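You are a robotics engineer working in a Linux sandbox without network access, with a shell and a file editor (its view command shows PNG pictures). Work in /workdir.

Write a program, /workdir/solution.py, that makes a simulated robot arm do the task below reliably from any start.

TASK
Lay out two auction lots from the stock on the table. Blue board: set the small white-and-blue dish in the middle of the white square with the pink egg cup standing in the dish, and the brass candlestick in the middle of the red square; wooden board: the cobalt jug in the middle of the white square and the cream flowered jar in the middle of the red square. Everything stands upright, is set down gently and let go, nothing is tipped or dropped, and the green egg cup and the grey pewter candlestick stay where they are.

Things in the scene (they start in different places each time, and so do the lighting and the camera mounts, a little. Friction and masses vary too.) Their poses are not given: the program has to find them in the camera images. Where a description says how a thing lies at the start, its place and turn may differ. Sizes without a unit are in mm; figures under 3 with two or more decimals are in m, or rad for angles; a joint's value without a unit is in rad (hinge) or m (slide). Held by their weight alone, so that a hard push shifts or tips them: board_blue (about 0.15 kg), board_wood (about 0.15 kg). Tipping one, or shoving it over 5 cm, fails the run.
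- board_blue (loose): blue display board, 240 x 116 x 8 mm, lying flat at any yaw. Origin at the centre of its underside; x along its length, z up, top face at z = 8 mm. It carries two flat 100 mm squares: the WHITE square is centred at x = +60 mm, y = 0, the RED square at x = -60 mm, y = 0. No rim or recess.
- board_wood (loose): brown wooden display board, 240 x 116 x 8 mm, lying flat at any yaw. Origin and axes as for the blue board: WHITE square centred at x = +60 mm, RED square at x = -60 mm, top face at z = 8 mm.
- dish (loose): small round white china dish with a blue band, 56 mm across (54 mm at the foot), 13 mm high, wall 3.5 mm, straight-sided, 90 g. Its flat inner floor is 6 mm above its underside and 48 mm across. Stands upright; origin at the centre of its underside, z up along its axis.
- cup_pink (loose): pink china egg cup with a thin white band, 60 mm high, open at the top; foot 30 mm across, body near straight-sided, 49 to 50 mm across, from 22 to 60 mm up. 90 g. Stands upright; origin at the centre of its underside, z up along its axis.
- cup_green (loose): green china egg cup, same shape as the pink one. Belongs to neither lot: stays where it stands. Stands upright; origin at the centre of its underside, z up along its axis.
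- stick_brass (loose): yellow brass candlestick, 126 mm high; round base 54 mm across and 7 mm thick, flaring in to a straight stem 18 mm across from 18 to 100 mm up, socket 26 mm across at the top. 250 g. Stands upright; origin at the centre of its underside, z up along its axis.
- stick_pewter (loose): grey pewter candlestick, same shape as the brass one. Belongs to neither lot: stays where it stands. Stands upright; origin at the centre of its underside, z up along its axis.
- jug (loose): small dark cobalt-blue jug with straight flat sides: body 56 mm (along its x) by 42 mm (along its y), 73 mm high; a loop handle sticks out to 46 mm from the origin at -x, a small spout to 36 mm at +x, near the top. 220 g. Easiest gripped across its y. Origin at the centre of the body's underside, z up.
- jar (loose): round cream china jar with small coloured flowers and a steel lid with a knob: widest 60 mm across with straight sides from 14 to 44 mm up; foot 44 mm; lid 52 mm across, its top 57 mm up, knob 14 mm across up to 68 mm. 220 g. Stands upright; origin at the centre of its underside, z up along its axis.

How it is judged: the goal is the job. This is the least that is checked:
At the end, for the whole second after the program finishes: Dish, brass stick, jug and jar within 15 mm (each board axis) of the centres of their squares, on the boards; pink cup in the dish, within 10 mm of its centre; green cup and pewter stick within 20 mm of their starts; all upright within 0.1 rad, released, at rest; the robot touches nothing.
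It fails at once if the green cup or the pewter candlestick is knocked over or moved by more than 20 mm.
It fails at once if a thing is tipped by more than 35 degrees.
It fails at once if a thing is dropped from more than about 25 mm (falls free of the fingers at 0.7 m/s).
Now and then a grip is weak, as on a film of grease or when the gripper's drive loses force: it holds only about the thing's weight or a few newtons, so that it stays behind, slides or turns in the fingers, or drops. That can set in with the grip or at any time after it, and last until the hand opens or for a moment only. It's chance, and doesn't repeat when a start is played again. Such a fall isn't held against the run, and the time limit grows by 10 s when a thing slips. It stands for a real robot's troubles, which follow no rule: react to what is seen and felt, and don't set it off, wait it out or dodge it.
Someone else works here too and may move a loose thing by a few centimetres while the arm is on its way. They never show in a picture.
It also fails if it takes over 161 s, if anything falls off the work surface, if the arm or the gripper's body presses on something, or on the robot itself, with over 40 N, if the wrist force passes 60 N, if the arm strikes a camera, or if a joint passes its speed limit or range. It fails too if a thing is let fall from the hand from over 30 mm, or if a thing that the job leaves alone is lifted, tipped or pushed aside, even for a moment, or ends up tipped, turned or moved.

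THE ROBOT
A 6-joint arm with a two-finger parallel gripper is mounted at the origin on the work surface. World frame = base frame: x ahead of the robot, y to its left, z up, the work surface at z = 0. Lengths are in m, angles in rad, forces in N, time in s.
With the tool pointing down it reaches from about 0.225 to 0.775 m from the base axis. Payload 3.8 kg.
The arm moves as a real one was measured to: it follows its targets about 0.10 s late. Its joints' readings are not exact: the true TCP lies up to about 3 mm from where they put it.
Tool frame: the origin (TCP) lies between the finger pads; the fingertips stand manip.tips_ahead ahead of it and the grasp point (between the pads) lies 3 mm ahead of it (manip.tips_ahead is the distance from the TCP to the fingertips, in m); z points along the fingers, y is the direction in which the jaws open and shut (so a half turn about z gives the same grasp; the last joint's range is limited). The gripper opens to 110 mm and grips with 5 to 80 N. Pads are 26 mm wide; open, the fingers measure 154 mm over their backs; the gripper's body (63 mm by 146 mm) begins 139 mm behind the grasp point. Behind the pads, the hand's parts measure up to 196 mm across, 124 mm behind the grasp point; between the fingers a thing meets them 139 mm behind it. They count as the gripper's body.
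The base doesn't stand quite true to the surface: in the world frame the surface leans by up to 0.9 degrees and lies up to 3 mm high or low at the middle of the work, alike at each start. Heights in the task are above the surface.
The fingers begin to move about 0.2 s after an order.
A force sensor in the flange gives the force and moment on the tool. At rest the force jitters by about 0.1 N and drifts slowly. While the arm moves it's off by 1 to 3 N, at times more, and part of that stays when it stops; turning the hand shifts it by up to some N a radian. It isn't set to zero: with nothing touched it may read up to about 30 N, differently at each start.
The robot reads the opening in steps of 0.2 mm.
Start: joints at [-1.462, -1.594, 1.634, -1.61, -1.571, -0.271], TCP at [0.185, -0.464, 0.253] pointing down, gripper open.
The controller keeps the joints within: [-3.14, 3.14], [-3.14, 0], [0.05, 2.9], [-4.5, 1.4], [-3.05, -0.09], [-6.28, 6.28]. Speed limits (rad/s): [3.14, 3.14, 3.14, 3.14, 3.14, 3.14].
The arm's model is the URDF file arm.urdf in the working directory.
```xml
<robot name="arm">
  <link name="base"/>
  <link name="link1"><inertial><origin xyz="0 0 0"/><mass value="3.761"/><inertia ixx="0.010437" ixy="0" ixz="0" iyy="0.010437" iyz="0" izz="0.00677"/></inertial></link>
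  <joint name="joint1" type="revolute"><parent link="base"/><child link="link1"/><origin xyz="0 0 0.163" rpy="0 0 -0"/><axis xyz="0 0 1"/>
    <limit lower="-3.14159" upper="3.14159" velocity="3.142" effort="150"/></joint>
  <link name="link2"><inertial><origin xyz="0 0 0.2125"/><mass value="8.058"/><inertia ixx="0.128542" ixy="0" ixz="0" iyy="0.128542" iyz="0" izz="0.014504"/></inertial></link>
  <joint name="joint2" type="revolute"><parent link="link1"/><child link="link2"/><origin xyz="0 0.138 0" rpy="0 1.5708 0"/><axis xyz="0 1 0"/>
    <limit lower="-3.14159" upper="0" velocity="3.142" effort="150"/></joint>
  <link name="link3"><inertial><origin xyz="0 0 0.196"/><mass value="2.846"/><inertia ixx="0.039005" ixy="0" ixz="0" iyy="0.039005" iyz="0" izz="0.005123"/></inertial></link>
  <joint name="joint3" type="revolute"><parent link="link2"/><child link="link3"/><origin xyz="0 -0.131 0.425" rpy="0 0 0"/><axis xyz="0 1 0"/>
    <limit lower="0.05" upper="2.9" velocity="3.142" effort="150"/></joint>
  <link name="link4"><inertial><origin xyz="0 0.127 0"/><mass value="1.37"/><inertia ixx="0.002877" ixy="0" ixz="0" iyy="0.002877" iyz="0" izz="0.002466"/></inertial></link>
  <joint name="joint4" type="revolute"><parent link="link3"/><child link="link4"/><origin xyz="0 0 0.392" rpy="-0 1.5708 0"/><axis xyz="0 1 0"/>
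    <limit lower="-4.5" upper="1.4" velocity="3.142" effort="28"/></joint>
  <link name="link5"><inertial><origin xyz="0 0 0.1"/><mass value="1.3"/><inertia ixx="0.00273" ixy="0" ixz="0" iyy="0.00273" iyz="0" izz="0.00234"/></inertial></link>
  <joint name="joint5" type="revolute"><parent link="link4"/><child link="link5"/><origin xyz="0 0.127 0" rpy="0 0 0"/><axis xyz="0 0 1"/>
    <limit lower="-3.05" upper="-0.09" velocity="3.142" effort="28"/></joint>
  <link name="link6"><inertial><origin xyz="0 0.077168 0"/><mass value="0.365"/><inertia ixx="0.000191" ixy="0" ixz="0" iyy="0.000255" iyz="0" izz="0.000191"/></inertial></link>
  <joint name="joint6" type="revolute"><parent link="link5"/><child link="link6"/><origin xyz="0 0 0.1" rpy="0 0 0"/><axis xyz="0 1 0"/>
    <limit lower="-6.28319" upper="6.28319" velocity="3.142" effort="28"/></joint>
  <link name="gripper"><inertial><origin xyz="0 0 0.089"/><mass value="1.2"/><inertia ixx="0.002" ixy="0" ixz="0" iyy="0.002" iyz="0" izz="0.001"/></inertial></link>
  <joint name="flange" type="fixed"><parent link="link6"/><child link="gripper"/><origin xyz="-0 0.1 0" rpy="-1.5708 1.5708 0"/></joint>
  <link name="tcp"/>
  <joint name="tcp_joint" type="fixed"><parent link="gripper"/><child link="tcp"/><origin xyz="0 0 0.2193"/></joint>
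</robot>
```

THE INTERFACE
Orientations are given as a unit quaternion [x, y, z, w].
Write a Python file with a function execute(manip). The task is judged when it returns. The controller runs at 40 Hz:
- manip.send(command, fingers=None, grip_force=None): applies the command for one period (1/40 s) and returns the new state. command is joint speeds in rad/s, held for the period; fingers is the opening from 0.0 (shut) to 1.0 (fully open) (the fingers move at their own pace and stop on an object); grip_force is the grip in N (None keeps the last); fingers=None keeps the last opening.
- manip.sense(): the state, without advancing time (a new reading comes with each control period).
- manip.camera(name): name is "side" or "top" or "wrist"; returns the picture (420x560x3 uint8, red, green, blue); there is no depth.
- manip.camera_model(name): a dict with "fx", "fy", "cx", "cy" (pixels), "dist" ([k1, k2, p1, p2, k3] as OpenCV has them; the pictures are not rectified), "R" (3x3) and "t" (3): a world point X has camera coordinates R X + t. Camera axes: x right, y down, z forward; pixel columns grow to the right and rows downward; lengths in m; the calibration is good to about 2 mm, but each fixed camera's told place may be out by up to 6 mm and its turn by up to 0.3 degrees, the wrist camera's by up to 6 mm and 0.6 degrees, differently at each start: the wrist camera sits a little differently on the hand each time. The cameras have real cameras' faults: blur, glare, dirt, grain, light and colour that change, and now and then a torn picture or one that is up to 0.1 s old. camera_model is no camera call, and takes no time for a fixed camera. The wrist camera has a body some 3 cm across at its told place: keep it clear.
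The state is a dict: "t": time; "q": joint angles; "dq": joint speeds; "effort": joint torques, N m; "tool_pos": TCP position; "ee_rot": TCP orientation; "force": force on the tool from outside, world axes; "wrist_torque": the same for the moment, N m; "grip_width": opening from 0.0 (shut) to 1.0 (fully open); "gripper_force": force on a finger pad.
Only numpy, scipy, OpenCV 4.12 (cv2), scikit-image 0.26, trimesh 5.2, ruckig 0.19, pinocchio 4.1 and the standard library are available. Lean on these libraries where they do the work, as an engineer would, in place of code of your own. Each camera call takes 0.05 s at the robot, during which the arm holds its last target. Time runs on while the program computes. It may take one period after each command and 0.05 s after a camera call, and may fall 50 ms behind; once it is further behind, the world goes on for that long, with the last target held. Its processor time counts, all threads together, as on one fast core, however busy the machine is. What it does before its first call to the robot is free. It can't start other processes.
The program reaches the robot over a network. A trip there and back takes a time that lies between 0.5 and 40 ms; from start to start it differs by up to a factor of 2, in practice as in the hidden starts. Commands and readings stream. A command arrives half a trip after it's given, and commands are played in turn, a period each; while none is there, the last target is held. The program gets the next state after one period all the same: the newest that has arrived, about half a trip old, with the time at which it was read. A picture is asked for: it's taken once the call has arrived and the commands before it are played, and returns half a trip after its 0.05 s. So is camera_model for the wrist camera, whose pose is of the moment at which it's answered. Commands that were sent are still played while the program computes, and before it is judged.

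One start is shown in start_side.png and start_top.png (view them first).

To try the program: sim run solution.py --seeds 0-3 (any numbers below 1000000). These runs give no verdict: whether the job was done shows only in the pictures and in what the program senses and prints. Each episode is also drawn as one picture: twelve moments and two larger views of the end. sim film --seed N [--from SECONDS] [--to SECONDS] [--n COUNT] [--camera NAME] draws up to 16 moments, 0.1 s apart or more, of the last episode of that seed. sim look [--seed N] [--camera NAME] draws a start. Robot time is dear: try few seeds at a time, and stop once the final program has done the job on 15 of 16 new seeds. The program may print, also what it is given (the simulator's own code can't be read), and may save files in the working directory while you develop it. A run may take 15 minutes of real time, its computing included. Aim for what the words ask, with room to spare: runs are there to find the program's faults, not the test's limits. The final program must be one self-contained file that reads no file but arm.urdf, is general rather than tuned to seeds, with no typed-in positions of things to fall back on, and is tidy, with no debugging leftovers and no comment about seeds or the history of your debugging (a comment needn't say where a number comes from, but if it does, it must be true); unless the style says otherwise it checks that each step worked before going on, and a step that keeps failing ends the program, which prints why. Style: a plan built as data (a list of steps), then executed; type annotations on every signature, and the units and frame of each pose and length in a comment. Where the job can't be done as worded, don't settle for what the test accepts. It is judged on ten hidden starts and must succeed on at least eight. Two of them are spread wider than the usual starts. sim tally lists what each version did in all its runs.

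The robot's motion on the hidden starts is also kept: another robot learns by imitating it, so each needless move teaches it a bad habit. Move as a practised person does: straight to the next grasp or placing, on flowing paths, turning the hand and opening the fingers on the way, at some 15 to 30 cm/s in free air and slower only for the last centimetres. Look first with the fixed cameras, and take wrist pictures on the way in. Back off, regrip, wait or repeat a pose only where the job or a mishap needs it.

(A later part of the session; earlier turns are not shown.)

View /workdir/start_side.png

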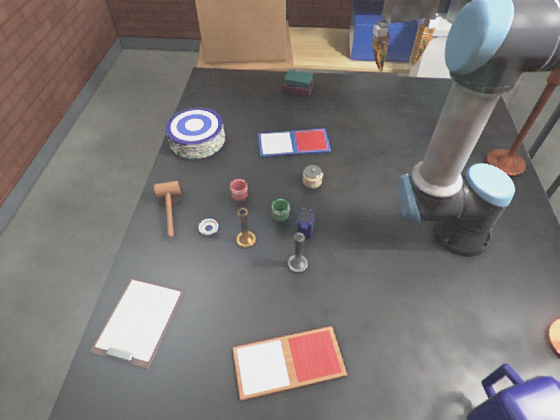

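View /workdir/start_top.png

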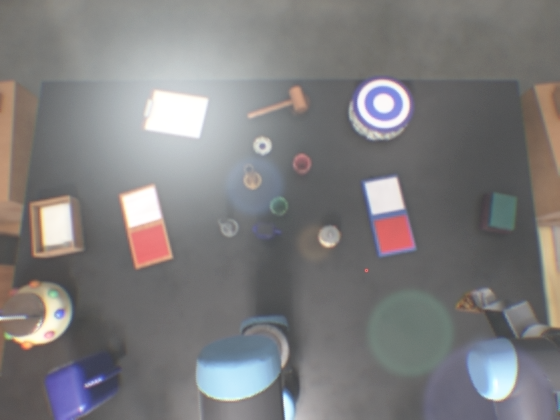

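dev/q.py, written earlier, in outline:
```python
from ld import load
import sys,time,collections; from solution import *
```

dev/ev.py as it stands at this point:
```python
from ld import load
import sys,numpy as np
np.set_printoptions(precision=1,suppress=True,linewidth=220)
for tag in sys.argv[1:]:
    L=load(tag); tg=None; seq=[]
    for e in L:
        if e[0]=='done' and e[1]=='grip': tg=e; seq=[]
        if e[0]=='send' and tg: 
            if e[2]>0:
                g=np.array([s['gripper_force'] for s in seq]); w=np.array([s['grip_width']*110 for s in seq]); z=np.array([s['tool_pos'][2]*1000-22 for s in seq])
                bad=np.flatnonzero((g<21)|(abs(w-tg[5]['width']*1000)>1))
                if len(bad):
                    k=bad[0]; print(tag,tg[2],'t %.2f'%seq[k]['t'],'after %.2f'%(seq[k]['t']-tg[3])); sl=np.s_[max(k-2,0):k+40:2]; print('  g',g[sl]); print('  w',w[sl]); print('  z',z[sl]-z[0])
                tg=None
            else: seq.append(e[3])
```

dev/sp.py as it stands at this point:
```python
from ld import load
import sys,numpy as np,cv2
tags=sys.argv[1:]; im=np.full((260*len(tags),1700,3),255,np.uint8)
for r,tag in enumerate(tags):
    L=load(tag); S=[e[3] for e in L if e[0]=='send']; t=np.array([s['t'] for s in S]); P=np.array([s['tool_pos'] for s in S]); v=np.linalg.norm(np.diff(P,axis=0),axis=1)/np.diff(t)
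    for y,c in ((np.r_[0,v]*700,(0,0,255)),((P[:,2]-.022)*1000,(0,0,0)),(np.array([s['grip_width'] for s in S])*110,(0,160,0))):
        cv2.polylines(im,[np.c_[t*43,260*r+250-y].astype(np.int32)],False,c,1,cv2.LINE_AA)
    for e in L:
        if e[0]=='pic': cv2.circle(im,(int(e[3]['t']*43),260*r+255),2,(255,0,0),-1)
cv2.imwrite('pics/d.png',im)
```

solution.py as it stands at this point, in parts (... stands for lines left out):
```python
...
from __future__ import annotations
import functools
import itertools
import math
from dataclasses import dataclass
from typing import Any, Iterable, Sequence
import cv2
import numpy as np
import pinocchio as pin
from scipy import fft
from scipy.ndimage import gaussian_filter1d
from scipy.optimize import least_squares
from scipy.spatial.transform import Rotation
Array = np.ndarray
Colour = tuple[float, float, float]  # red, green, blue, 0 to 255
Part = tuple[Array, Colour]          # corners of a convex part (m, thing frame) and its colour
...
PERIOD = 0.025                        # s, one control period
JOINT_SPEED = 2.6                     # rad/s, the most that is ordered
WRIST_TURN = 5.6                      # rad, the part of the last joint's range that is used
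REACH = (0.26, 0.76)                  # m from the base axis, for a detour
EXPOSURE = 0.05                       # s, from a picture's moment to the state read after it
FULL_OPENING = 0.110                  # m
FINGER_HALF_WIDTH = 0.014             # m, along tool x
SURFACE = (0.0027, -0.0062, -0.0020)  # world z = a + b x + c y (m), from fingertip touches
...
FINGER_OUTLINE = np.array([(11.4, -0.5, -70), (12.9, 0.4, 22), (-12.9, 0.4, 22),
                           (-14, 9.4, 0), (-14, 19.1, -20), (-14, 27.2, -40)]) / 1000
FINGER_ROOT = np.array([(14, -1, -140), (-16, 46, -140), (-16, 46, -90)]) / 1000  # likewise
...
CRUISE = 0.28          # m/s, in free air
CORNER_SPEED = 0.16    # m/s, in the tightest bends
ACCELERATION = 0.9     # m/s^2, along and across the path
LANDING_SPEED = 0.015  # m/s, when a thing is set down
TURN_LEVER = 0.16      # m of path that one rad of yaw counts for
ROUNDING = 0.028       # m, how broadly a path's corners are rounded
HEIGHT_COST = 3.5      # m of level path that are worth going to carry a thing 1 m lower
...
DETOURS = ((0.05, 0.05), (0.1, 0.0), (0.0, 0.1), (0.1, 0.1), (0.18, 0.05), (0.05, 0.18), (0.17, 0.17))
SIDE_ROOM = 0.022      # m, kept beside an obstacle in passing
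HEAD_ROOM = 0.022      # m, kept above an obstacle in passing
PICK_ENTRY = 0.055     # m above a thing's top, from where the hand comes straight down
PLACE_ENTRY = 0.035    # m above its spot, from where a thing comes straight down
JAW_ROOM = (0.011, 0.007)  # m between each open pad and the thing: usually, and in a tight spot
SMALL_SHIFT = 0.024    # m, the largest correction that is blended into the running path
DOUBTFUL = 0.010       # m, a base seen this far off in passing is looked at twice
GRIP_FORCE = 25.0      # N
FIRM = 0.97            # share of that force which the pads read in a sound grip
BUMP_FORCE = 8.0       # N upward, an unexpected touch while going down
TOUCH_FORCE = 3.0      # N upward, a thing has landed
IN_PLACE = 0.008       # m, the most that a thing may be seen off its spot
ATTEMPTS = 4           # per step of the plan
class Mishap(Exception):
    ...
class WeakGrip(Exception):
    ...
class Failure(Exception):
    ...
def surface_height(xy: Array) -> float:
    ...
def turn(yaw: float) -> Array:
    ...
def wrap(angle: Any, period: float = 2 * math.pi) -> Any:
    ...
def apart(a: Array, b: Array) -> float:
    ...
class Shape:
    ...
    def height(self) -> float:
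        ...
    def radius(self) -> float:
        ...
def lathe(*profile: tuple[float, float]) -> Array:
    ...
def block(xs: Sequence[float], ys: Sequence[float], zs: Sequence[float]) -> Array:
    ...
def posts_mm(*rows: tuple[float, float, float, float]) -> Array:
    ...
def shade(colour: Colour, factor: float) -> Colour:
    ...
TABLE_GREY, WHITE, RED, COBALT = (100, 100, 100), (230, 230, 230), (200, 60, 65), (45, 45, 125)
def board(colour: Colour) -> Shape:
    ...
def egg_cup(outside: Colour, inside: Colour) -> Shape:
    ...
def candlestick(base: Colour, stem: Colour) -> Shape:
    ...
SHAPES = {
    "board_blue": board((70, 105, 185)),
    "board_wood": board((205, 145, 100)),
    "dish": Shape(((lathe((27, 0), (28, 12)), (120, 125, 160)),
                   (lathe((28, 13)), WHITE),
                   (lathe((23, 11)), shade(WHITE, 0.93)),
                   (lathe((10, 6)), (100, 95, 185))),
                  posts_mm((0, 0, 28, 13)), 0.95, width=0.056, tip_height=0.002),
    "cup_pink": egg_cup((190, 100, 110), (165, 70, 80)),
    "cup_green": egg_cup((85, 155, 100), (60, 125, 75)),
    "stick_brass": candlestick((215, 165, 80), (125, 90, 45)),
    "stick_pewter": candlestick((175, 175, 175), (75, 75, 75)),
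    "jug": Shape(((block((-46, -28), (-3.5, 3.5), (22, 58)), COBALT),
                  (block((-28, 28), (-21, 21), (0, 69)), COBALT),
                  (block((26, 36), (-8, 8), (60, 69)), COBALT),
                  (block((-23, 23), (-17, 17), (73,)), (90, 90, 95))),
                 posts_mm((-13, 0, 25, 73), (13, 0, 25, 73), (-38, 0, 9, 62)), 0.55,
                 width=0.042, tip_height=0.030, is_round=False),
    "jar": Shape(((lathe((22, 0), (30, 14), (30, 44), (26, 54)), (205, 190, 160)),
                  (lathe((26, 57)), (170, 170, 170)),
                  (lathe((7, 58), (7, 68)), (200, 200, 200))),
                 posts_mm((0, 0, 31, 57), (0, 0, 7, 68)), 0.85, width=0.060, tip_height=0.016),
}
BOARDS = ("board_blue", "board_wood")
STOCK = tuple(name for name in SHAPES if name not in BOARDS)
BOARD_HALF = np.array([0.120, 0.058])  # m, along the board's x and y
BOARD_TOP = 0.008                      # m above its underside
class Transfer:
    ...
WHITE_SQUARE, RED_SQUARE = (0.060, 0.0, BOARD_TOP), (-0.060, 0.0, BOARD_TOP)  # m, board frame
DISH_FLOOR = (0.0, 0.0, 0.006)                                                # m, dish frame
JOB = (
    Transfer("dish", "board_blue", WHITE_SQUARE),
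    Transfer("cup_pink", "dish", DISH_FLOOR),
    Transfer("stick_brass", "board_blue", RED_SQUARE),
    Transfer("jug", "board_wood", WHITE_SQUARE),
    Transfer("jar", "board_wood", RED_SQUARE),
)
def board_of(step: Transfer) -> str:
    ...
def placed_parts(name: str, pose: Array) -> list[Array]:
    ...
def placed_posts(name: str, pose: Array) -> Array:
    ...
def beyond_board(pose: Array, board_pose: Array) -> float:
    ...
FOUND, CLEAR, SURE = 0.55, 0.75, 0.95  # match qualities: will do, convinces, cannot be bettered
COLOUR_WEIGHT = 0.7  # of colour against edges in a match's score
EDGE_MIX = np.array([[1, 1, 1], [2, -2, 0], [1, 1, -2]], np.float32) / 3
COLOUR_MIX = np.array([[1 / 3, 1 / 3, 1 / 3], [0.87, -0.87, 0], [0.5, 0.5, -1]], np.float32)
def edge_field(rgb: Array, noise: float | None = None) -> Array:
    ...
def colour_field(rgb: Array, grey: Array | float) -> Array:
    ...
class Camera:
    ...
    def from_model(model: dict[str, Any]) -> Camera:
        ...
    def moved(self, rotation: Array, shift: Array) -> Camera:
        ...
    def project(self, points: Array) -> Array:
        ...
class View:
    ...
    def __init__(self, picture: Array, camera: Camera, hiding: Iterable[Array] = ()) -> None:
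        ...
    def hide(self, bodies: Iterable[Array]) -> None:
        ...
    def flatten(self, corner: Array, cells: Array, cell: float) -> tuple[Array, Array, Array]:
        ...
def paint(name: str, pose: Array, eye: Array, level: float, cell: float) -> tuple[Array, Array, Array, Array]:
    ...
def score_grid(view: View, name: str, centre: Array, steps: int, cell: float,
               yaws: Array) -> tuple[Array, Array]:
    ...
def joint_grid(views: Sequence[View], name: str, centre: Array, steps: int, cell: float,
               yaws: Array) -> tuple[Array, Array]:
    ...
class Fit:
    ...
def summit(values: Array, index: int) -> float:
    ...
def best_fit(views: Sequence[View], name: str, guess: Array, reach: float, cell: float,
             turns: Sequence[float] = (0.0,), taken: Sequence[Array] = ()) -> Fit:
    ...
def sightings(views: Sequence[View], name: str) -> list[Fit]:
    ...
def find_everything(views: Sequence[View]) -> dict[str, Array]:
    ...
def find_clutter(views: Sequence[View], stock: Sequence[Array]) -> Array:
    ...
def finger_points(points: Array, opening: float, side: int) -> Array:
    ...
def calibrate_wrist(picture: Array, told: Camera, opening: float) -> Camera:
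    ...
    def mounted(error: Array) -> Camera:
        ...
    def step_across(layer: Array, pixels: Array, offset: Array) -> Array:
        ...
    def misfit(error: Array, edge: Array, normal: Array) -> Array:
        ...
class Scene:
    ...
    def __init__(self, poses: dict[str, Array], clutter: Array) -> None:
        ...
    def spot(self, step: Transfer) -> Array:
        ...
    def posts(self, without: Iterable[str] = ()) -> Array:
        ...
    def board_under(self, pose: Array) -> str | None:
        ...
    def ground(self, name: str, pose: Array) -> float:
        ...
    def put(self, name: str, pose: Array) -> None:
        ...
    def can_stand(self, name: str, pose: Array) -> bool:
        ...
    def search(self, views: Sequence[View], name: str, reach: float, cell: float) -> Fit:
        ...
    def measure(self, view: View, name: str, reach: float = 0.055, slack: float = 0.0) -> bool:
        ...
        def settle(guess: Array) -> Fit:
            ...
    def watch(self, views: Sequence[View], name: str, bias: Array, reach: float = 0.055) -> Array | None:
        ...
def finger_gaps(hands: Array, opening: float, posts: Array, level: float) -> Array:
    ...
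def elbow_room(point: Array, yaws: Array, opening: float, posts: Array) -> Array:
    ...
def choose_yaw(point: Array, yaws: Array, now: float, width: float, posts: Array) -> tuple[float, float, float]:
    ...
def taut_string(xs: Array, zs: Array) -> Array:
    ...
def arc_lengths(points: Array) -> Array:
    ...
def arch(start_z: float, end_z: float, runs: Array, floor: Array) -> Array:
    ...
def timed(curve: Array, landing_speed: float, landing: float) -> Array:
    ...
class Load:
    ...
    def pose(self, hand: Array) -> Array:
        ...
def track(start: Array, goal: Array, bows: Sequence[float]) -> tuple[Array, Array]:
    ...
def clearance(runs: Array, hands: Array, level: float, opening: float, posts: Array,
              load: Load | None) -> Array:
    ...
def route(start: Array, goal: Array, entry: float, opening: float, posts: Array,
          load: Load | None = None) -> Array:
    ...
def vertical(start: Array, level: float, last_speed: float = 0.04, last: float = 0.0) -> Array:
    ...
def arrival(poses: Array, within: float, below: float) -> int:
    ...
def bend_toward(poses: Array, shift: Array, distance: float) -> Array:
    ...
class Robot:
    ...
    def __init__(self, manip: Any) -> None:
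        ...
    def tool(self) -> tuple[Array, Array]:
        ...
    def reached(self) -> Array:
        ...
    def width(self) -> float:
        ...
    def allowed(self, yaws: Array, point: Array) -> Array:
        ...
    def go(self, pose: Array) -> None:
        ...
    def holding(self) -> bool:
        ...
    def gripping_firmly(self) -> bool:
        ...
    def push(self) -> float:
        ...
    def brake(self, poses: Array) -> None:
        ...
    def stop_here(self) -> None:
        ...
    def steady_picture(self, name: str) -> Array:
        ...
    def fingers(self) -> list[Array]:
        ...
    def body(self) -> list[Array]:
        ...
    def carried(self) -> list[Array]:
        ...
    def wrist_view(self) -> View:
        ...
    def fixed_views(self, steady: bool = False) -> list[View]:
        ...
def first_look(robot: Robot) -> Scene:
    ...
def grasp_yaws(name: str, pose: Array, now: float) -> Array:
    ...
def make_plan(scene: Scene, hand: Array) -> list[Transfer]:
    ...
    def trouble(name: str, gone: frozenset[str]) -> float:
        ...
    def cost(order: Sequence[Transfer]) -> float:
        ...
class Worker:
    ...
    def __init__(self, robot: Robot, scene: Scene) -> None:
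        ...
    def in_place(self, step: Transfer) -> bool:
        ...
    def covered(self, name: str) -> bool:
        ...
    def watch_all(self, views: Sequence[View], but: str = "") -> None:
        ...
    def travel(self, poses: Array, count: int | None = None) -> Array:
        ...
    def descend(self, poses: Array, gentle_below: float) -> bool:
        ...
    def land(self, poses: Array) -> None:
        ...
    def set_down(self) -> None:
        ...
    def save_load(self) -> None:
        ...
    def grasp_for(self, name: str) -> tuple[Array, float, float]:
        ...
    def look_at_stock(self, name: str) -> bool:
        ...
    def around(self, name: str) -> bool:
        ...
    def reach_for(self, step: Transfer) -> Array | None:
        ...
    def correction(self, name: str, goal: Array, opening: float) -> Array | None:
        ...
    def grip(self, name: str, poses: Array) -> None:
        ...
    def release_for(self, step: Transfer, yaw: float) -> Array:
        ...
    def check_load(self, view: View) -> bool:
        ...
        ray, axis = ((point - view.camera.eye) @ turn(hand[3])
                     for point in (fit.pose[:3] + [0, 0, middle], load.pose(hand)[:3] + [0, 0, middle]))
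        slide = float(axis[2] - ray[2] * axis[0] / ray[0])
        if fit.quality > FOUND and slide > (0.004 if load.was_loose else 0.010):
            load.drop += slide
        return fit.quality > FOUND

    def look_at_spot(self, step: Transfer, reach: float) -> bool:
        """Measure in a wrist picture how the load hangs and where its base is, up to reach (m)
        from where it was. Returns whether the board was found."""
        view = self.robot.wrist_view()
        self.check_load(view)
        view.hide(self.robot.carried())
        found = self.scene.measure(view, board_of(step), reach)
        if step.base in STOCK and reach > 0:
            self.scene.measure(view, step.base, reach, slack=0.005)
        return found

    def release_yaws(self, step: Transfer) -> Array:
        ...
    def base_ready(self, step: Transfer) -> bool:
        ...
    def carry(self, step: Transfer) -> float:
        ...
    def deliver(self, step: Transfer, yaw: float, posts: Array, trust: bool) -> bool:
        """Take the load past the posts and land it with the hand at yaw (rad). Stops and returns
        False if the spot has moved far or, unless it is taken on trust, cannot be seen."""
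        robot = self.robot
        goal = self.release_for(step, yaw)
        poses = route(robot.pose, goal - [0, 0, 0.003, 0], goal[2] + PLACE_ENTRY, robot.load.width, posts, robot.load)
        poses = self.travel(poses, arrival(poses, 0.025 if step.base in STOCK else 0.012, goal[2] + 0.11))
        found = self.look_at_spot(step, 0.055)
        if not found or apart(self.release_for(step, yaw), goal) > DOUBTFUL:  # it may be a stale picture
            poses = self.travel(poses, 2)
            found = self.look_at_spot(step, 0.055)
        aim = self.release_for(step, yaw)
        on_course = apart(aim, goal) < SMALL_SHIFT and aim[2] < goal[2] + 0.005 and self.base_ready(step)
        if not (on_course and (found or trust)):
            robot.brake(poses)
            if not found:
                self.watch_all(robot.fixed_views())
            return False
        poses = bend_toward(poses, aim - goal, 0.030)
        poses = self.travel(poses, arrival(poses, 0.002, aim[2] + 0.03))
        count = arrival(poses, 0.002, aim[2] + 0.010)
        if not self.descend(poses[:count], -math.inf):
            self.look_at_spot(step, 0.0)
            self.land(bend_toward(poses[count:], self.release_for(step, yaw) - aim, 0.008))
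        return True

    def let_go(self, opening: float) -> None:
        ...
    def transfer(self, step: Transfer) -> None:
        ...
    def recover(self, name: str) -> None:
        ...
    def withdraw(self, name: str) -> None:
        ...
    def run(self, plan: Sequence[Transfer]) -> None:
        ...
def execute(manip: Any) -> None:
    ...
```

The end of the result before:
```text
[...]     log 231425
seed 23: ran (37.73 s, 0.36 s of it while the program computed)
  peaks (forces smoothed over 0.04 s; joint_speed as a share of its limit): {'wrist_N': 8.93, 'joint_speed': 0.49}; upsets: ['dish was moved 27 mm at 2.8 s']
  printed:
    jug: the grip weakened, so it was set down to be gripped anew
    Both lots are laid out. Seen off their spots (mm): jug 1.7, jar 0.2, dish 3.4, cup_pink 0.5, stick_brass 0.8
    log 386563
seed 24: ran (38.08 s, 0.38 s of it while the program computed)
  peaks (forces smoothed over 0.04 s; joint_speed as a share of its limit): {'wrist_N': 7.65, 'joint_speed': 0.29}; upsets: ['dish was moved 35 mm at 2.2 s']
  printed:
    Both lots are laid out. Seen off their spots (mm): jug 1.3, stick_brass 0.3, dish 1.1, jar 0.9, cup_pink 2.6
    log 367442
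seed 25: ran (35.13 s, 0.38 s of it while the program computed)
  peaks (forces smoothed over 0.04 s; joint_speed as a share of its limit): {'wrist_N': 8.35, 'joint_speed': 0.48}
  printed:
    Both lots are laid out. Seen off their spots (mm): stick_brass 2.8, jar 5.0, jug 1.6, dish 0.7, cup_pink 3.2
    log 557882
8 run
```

```bash
cd /workdir; cat > dev/fin.py <<'E'
from q import *
T=[]
for tag in sys.argv[1:]:
    L=load(tag); P=[e for e in L if e[0]=='done'][-1][6]; VV=[e for e in L if e[0]=='view'][-2:]; V=[mkview(e) for e in VV]; out=[]
    for st in JOB:
        b=board_of(st); o=[]
        for v in V:
            B=best_fit([v],b,P[b],.02,.002,(-.04,0,.04)); f=best_fit([v],st.thing,P[st.thing]+(B.pose-P[b])*[1,1,0,0],.014,.0015)
            if B.share>.5 and f.share>.7 and f.quality>.5 and st.thing!='dish': o.append(np.round(((f.pose-B.pose)[:3]@turn(B.pose[3]))[:2]*1000-[60 if st.thing in('cup_pink','jug') else -60,0]).astype(int).tolist())
        out.append((st.thing[-4:],o))
    print(tag,out[1:])
    row=[]
    for k,e in enumerate(L):
        if e[0]=='done' and e[1]=='look_at_spot':
            f=[x for x in L[k-14:k] if x[0]=='fit' and x[1] in BOARDS][-1]; row.append((e[6][f[1]],f))
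    print('    ',' '.join('%.0f(%.1f,%.1f)'%(apart(a[0],b[0])*1000,b[1][6],b[1][7]) for a,b in zip(row,row[1:]) if a[1][1]==b[1][1]))
E
OMP_NUM_THREADS=1 python dev/fin.py 736790 720137 654671 597235 231425 386563 367442 557882; python dev/ev.py 736790 720137 654671 597235 231425 386563 367442 557882; python dev/sp.py 736790 654671 386563 367442 557882
cat > dev/ends.py <<'E'
import sys,glob,os,cv2,numpy as np
T=[]
for s in sys.argv[1:]:
    im=cv2.imread(max(glob.glob(f'pics/film_*_{s}.png'),key=os.path.getmtime)); t=np.hstack([cv2.resize(im[700:1050,130:480],(260,260)),im[770:1030,680:1120]]); cv2.putText(t,s,(5,20),0,.6,(0,255,255),2); T.append(t)
T+=[T[0]*0]*(len(T)%2); cv2.imwrite('pics/cur.png',np.vstack([np.hstack(T[k:k+2]) for k in range(0,len(T),2)]))
E
python dev/ends.py 17 19 20 21 22 23 24 25
```

View /workdir/pics/d.png

View /workdir/pics/cur.png

```text
736790 [('pink', []), ('rass', [[0, 1]]), ('jug', [[0, 3]]), ('jar', [[1, 3]])]
     7(0.8,0.5) 1(0.8,0.5) 0(1.0,0.8) 2(0.9,0.7) 1(0.8,0.5)
720137 [('pink', [[2, 6]]), ('rass', [[1, 3], [2, 1]]), ('jug', [[2, 3], [2, 4]]), ('jar', [[0, 2], [0, -3]])]
     1(1.2,0.8) 6(0.9,0.5) 2(0.9,0.5) 2(0.9,0.5) 2(1.0,0.7) 1(0.9,0.7) 18(0.9,0.5) 1(0.8,0.5) 1(1.0,0.5) 1(0.8,0.5)
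654671 [('pink', [[-2, -6]]), ('rass', [[0, 3]]), ('jug', [[-1, -4], [1, 1]]), ('jar', [[-1, 0], [-2, 4]])]
     2(1.0,0.6) 1(0.9,0.6) 1(1.0,0.8) 1(0.9,0.7) 1(0.9,0.6)
597235 [('pink', [[0, 0], [4, 2]]), ('rass', [[1, 0], [1, 0]]), ('jug', [[4, 3]]), ('jar', [[0, -2]])]
     0(1.2,0.8) 15(0.8,0.5) 15(0.9,0.5) 0(1.0,0.6) 0(1.1,0.6) 2(1.1,0.6) 0(0.8,0.5)
231425 [('pink', [[-2, -2], [0, 7]]), ('rass', [[-2, 1]]), ('jug', [[2, 2], [0, 3]]), ('jar', [[1, -1], [-1, -1]])]
     17(1.1,0.8) 0(1.1,0.8) 0(1.1,0.7) 0(1.3,0.7) 0(1.2,0.7) 0(0.8,0.5) 8(0.7,0.4)
386563 [('pink', []), ('rass', []), ('jug', [[5, -4]]), ('jar', [[-3, -2]])]
     1(1.1,0.7) 4(0.9,0.8) 7(0.8,0.6) 9(1.2,0.7) 3(1.0,0.7) 10(1.2,0.7) 9(1.1,0.6) 2(0.6,0.4) 0(0.5,0.4)
367442 [('pink', [[-1, -4], [-4, -3]]), ('rass', [[-1, 5], [-2, -2]]), ('jug', [[1, 0], [1, -6]]), ('jar', [[-1, -1]])]
     1(0.9,0.6) 0(1.0,0.6) 1(0.8,0.6) 0(0.5,0.5) 2(0.5,0.4) 0(0.6,0.5) 20(0.8,0.5) 0(0.6,0.5)
557882 [('pink', [[1, 4]]), ('rass', [[-2, 1]]), ('jug', [[2, 2]]), ('jar', [[-2, -4]])]
     1(1.2,0.7) 9(1.0,0.6) 7(0.7,0.4) 19(1.0,0.7) 15(1.0,0.7) 0(1.0,0.7) 1(0.8,0.5) 10(0.8,0.4) 11(1.0,0.5)
736790 stick_brass t 16.08 after 0.10
  g [25.  28.7 25.  25.  25.  25.  25.  25.  25.  25.  25.  25.  25.  25.  25.  25.  25.  25.  25.  25.  25. ]
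  w [22.6 20.2 19.8 19.8 19.8 19.8 19.8 19.8 19.8 19.8 19.8 19.8 19.8 19.8 19.8 19.8 19.8 19.8 19.8 19.8 19.8]
  z [ 0.   0.   0.4  1.3  2.6  4.   4.1  4.2  5.   7.  10.8 16.6 24.  32.1 40.5 48.5 55.7 61.9 66.8 70.4 72.9]
720137 jar t 12.74 after 2.22
  g [25.  18.3 25.  25.  25.  25.  25.  25.  25.  25.  25.  25.  25.  25.  25.  25.  25.  25.  25.  25.  25. ]
  w [56.8 56.6 56.  56.  56.  56.  56.  56.  56.  56.  56.  56.  56.  56.  56.  56.  56.  56.  56.  56.  56. ]
  z [80.  77.4 74.4 70.7 63.2 56.7 53.3 49.6 46.2 46.  46.2 46.8 46.1 42.8 38.1 33.3 26.3 24.7 22.8 21.  19.3]
386563 jug t 4.59 after 0.12
  g [24.9 18.3  6.8  5.9  5.8  5.8  5.8  5.8  5.8  5.8  5.8  5.8  5.8]
  w [40.6 40.8 41.4 41.6 41.6 41.4 41.4 41.4 41.4 41.4 41.6 41.6 41.6]
  z [0.  0.1 0.9 2.4 4.3 6.2 6.3 6.3 6.1 5.6 4.9 4.3 3.8]
386563 jug t 6.40 after 0.25
  g [25.  19.6 16.1 25.  25.  25.  25.  25.  25.  25.  25.  25.  25.  25.  25.  25.  25.  25.  25.  25.  25. ]
  w [40.6 40.8 41.  40.6 40.6 40.6 40.6 40.6 40.6 40.6 40.6 40.6 40.6 40.6 40.6 40.6 40.6 40.6 40.6 40.6 40.6]
  z [ 1.5  4.3  9.1 15.  20.5 25.  25.3 25.5 26.2 28.1 31.7 37.4 44.8 53.3 62.2 70.7 78.6 85.5 90.9 94.6 96.4]
557882 stick_brass t 4.94 after 0.10
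  g [25.  25.2 25.  25.  25.  25.  25.  25.  25.  25.  25.  25.  25.  25.  25.  25.  25.  25.  25.  25.  25. ]
  w [22.6 20.  19.8 19.8 19.8 19.8 19.8 19.8 19.8 19.8 19.8 19.8 19.8 19.8 19.8 19.8 19.8 19.8 19.8 19.8 19.8]
  z [ 0.   0.1  0.3  1.2  2.4  3.8  3.9  4.1  4.8  6.8 10.6 16.5 24.5 33.9 43.8 53.7 63.  71.3 78.2 83.5 87.1]
557882 cup_pink t 31.50 after 1.76
  g [24.7 25.1 25.1 25.1 25.1 25.1 25.1 25.1 25.1 25.1 25.1 25.1 25.1 25.1 25.1 25.1 25.1 25.1]
  w [45.5 44.5 44.3 44.3 44.3 44.3 44.3 44.3 44.3 44.3 44.3 44.3 44.3 44.3 44.3 44.3 44.3 44.3]
  z [72.  69.  64.3 58.1 51.1 44.3 38.3 33.4 26.6 24.9 23.2 21.4 19.9 18.5 17.5 16.5 15.7 14.9]
```

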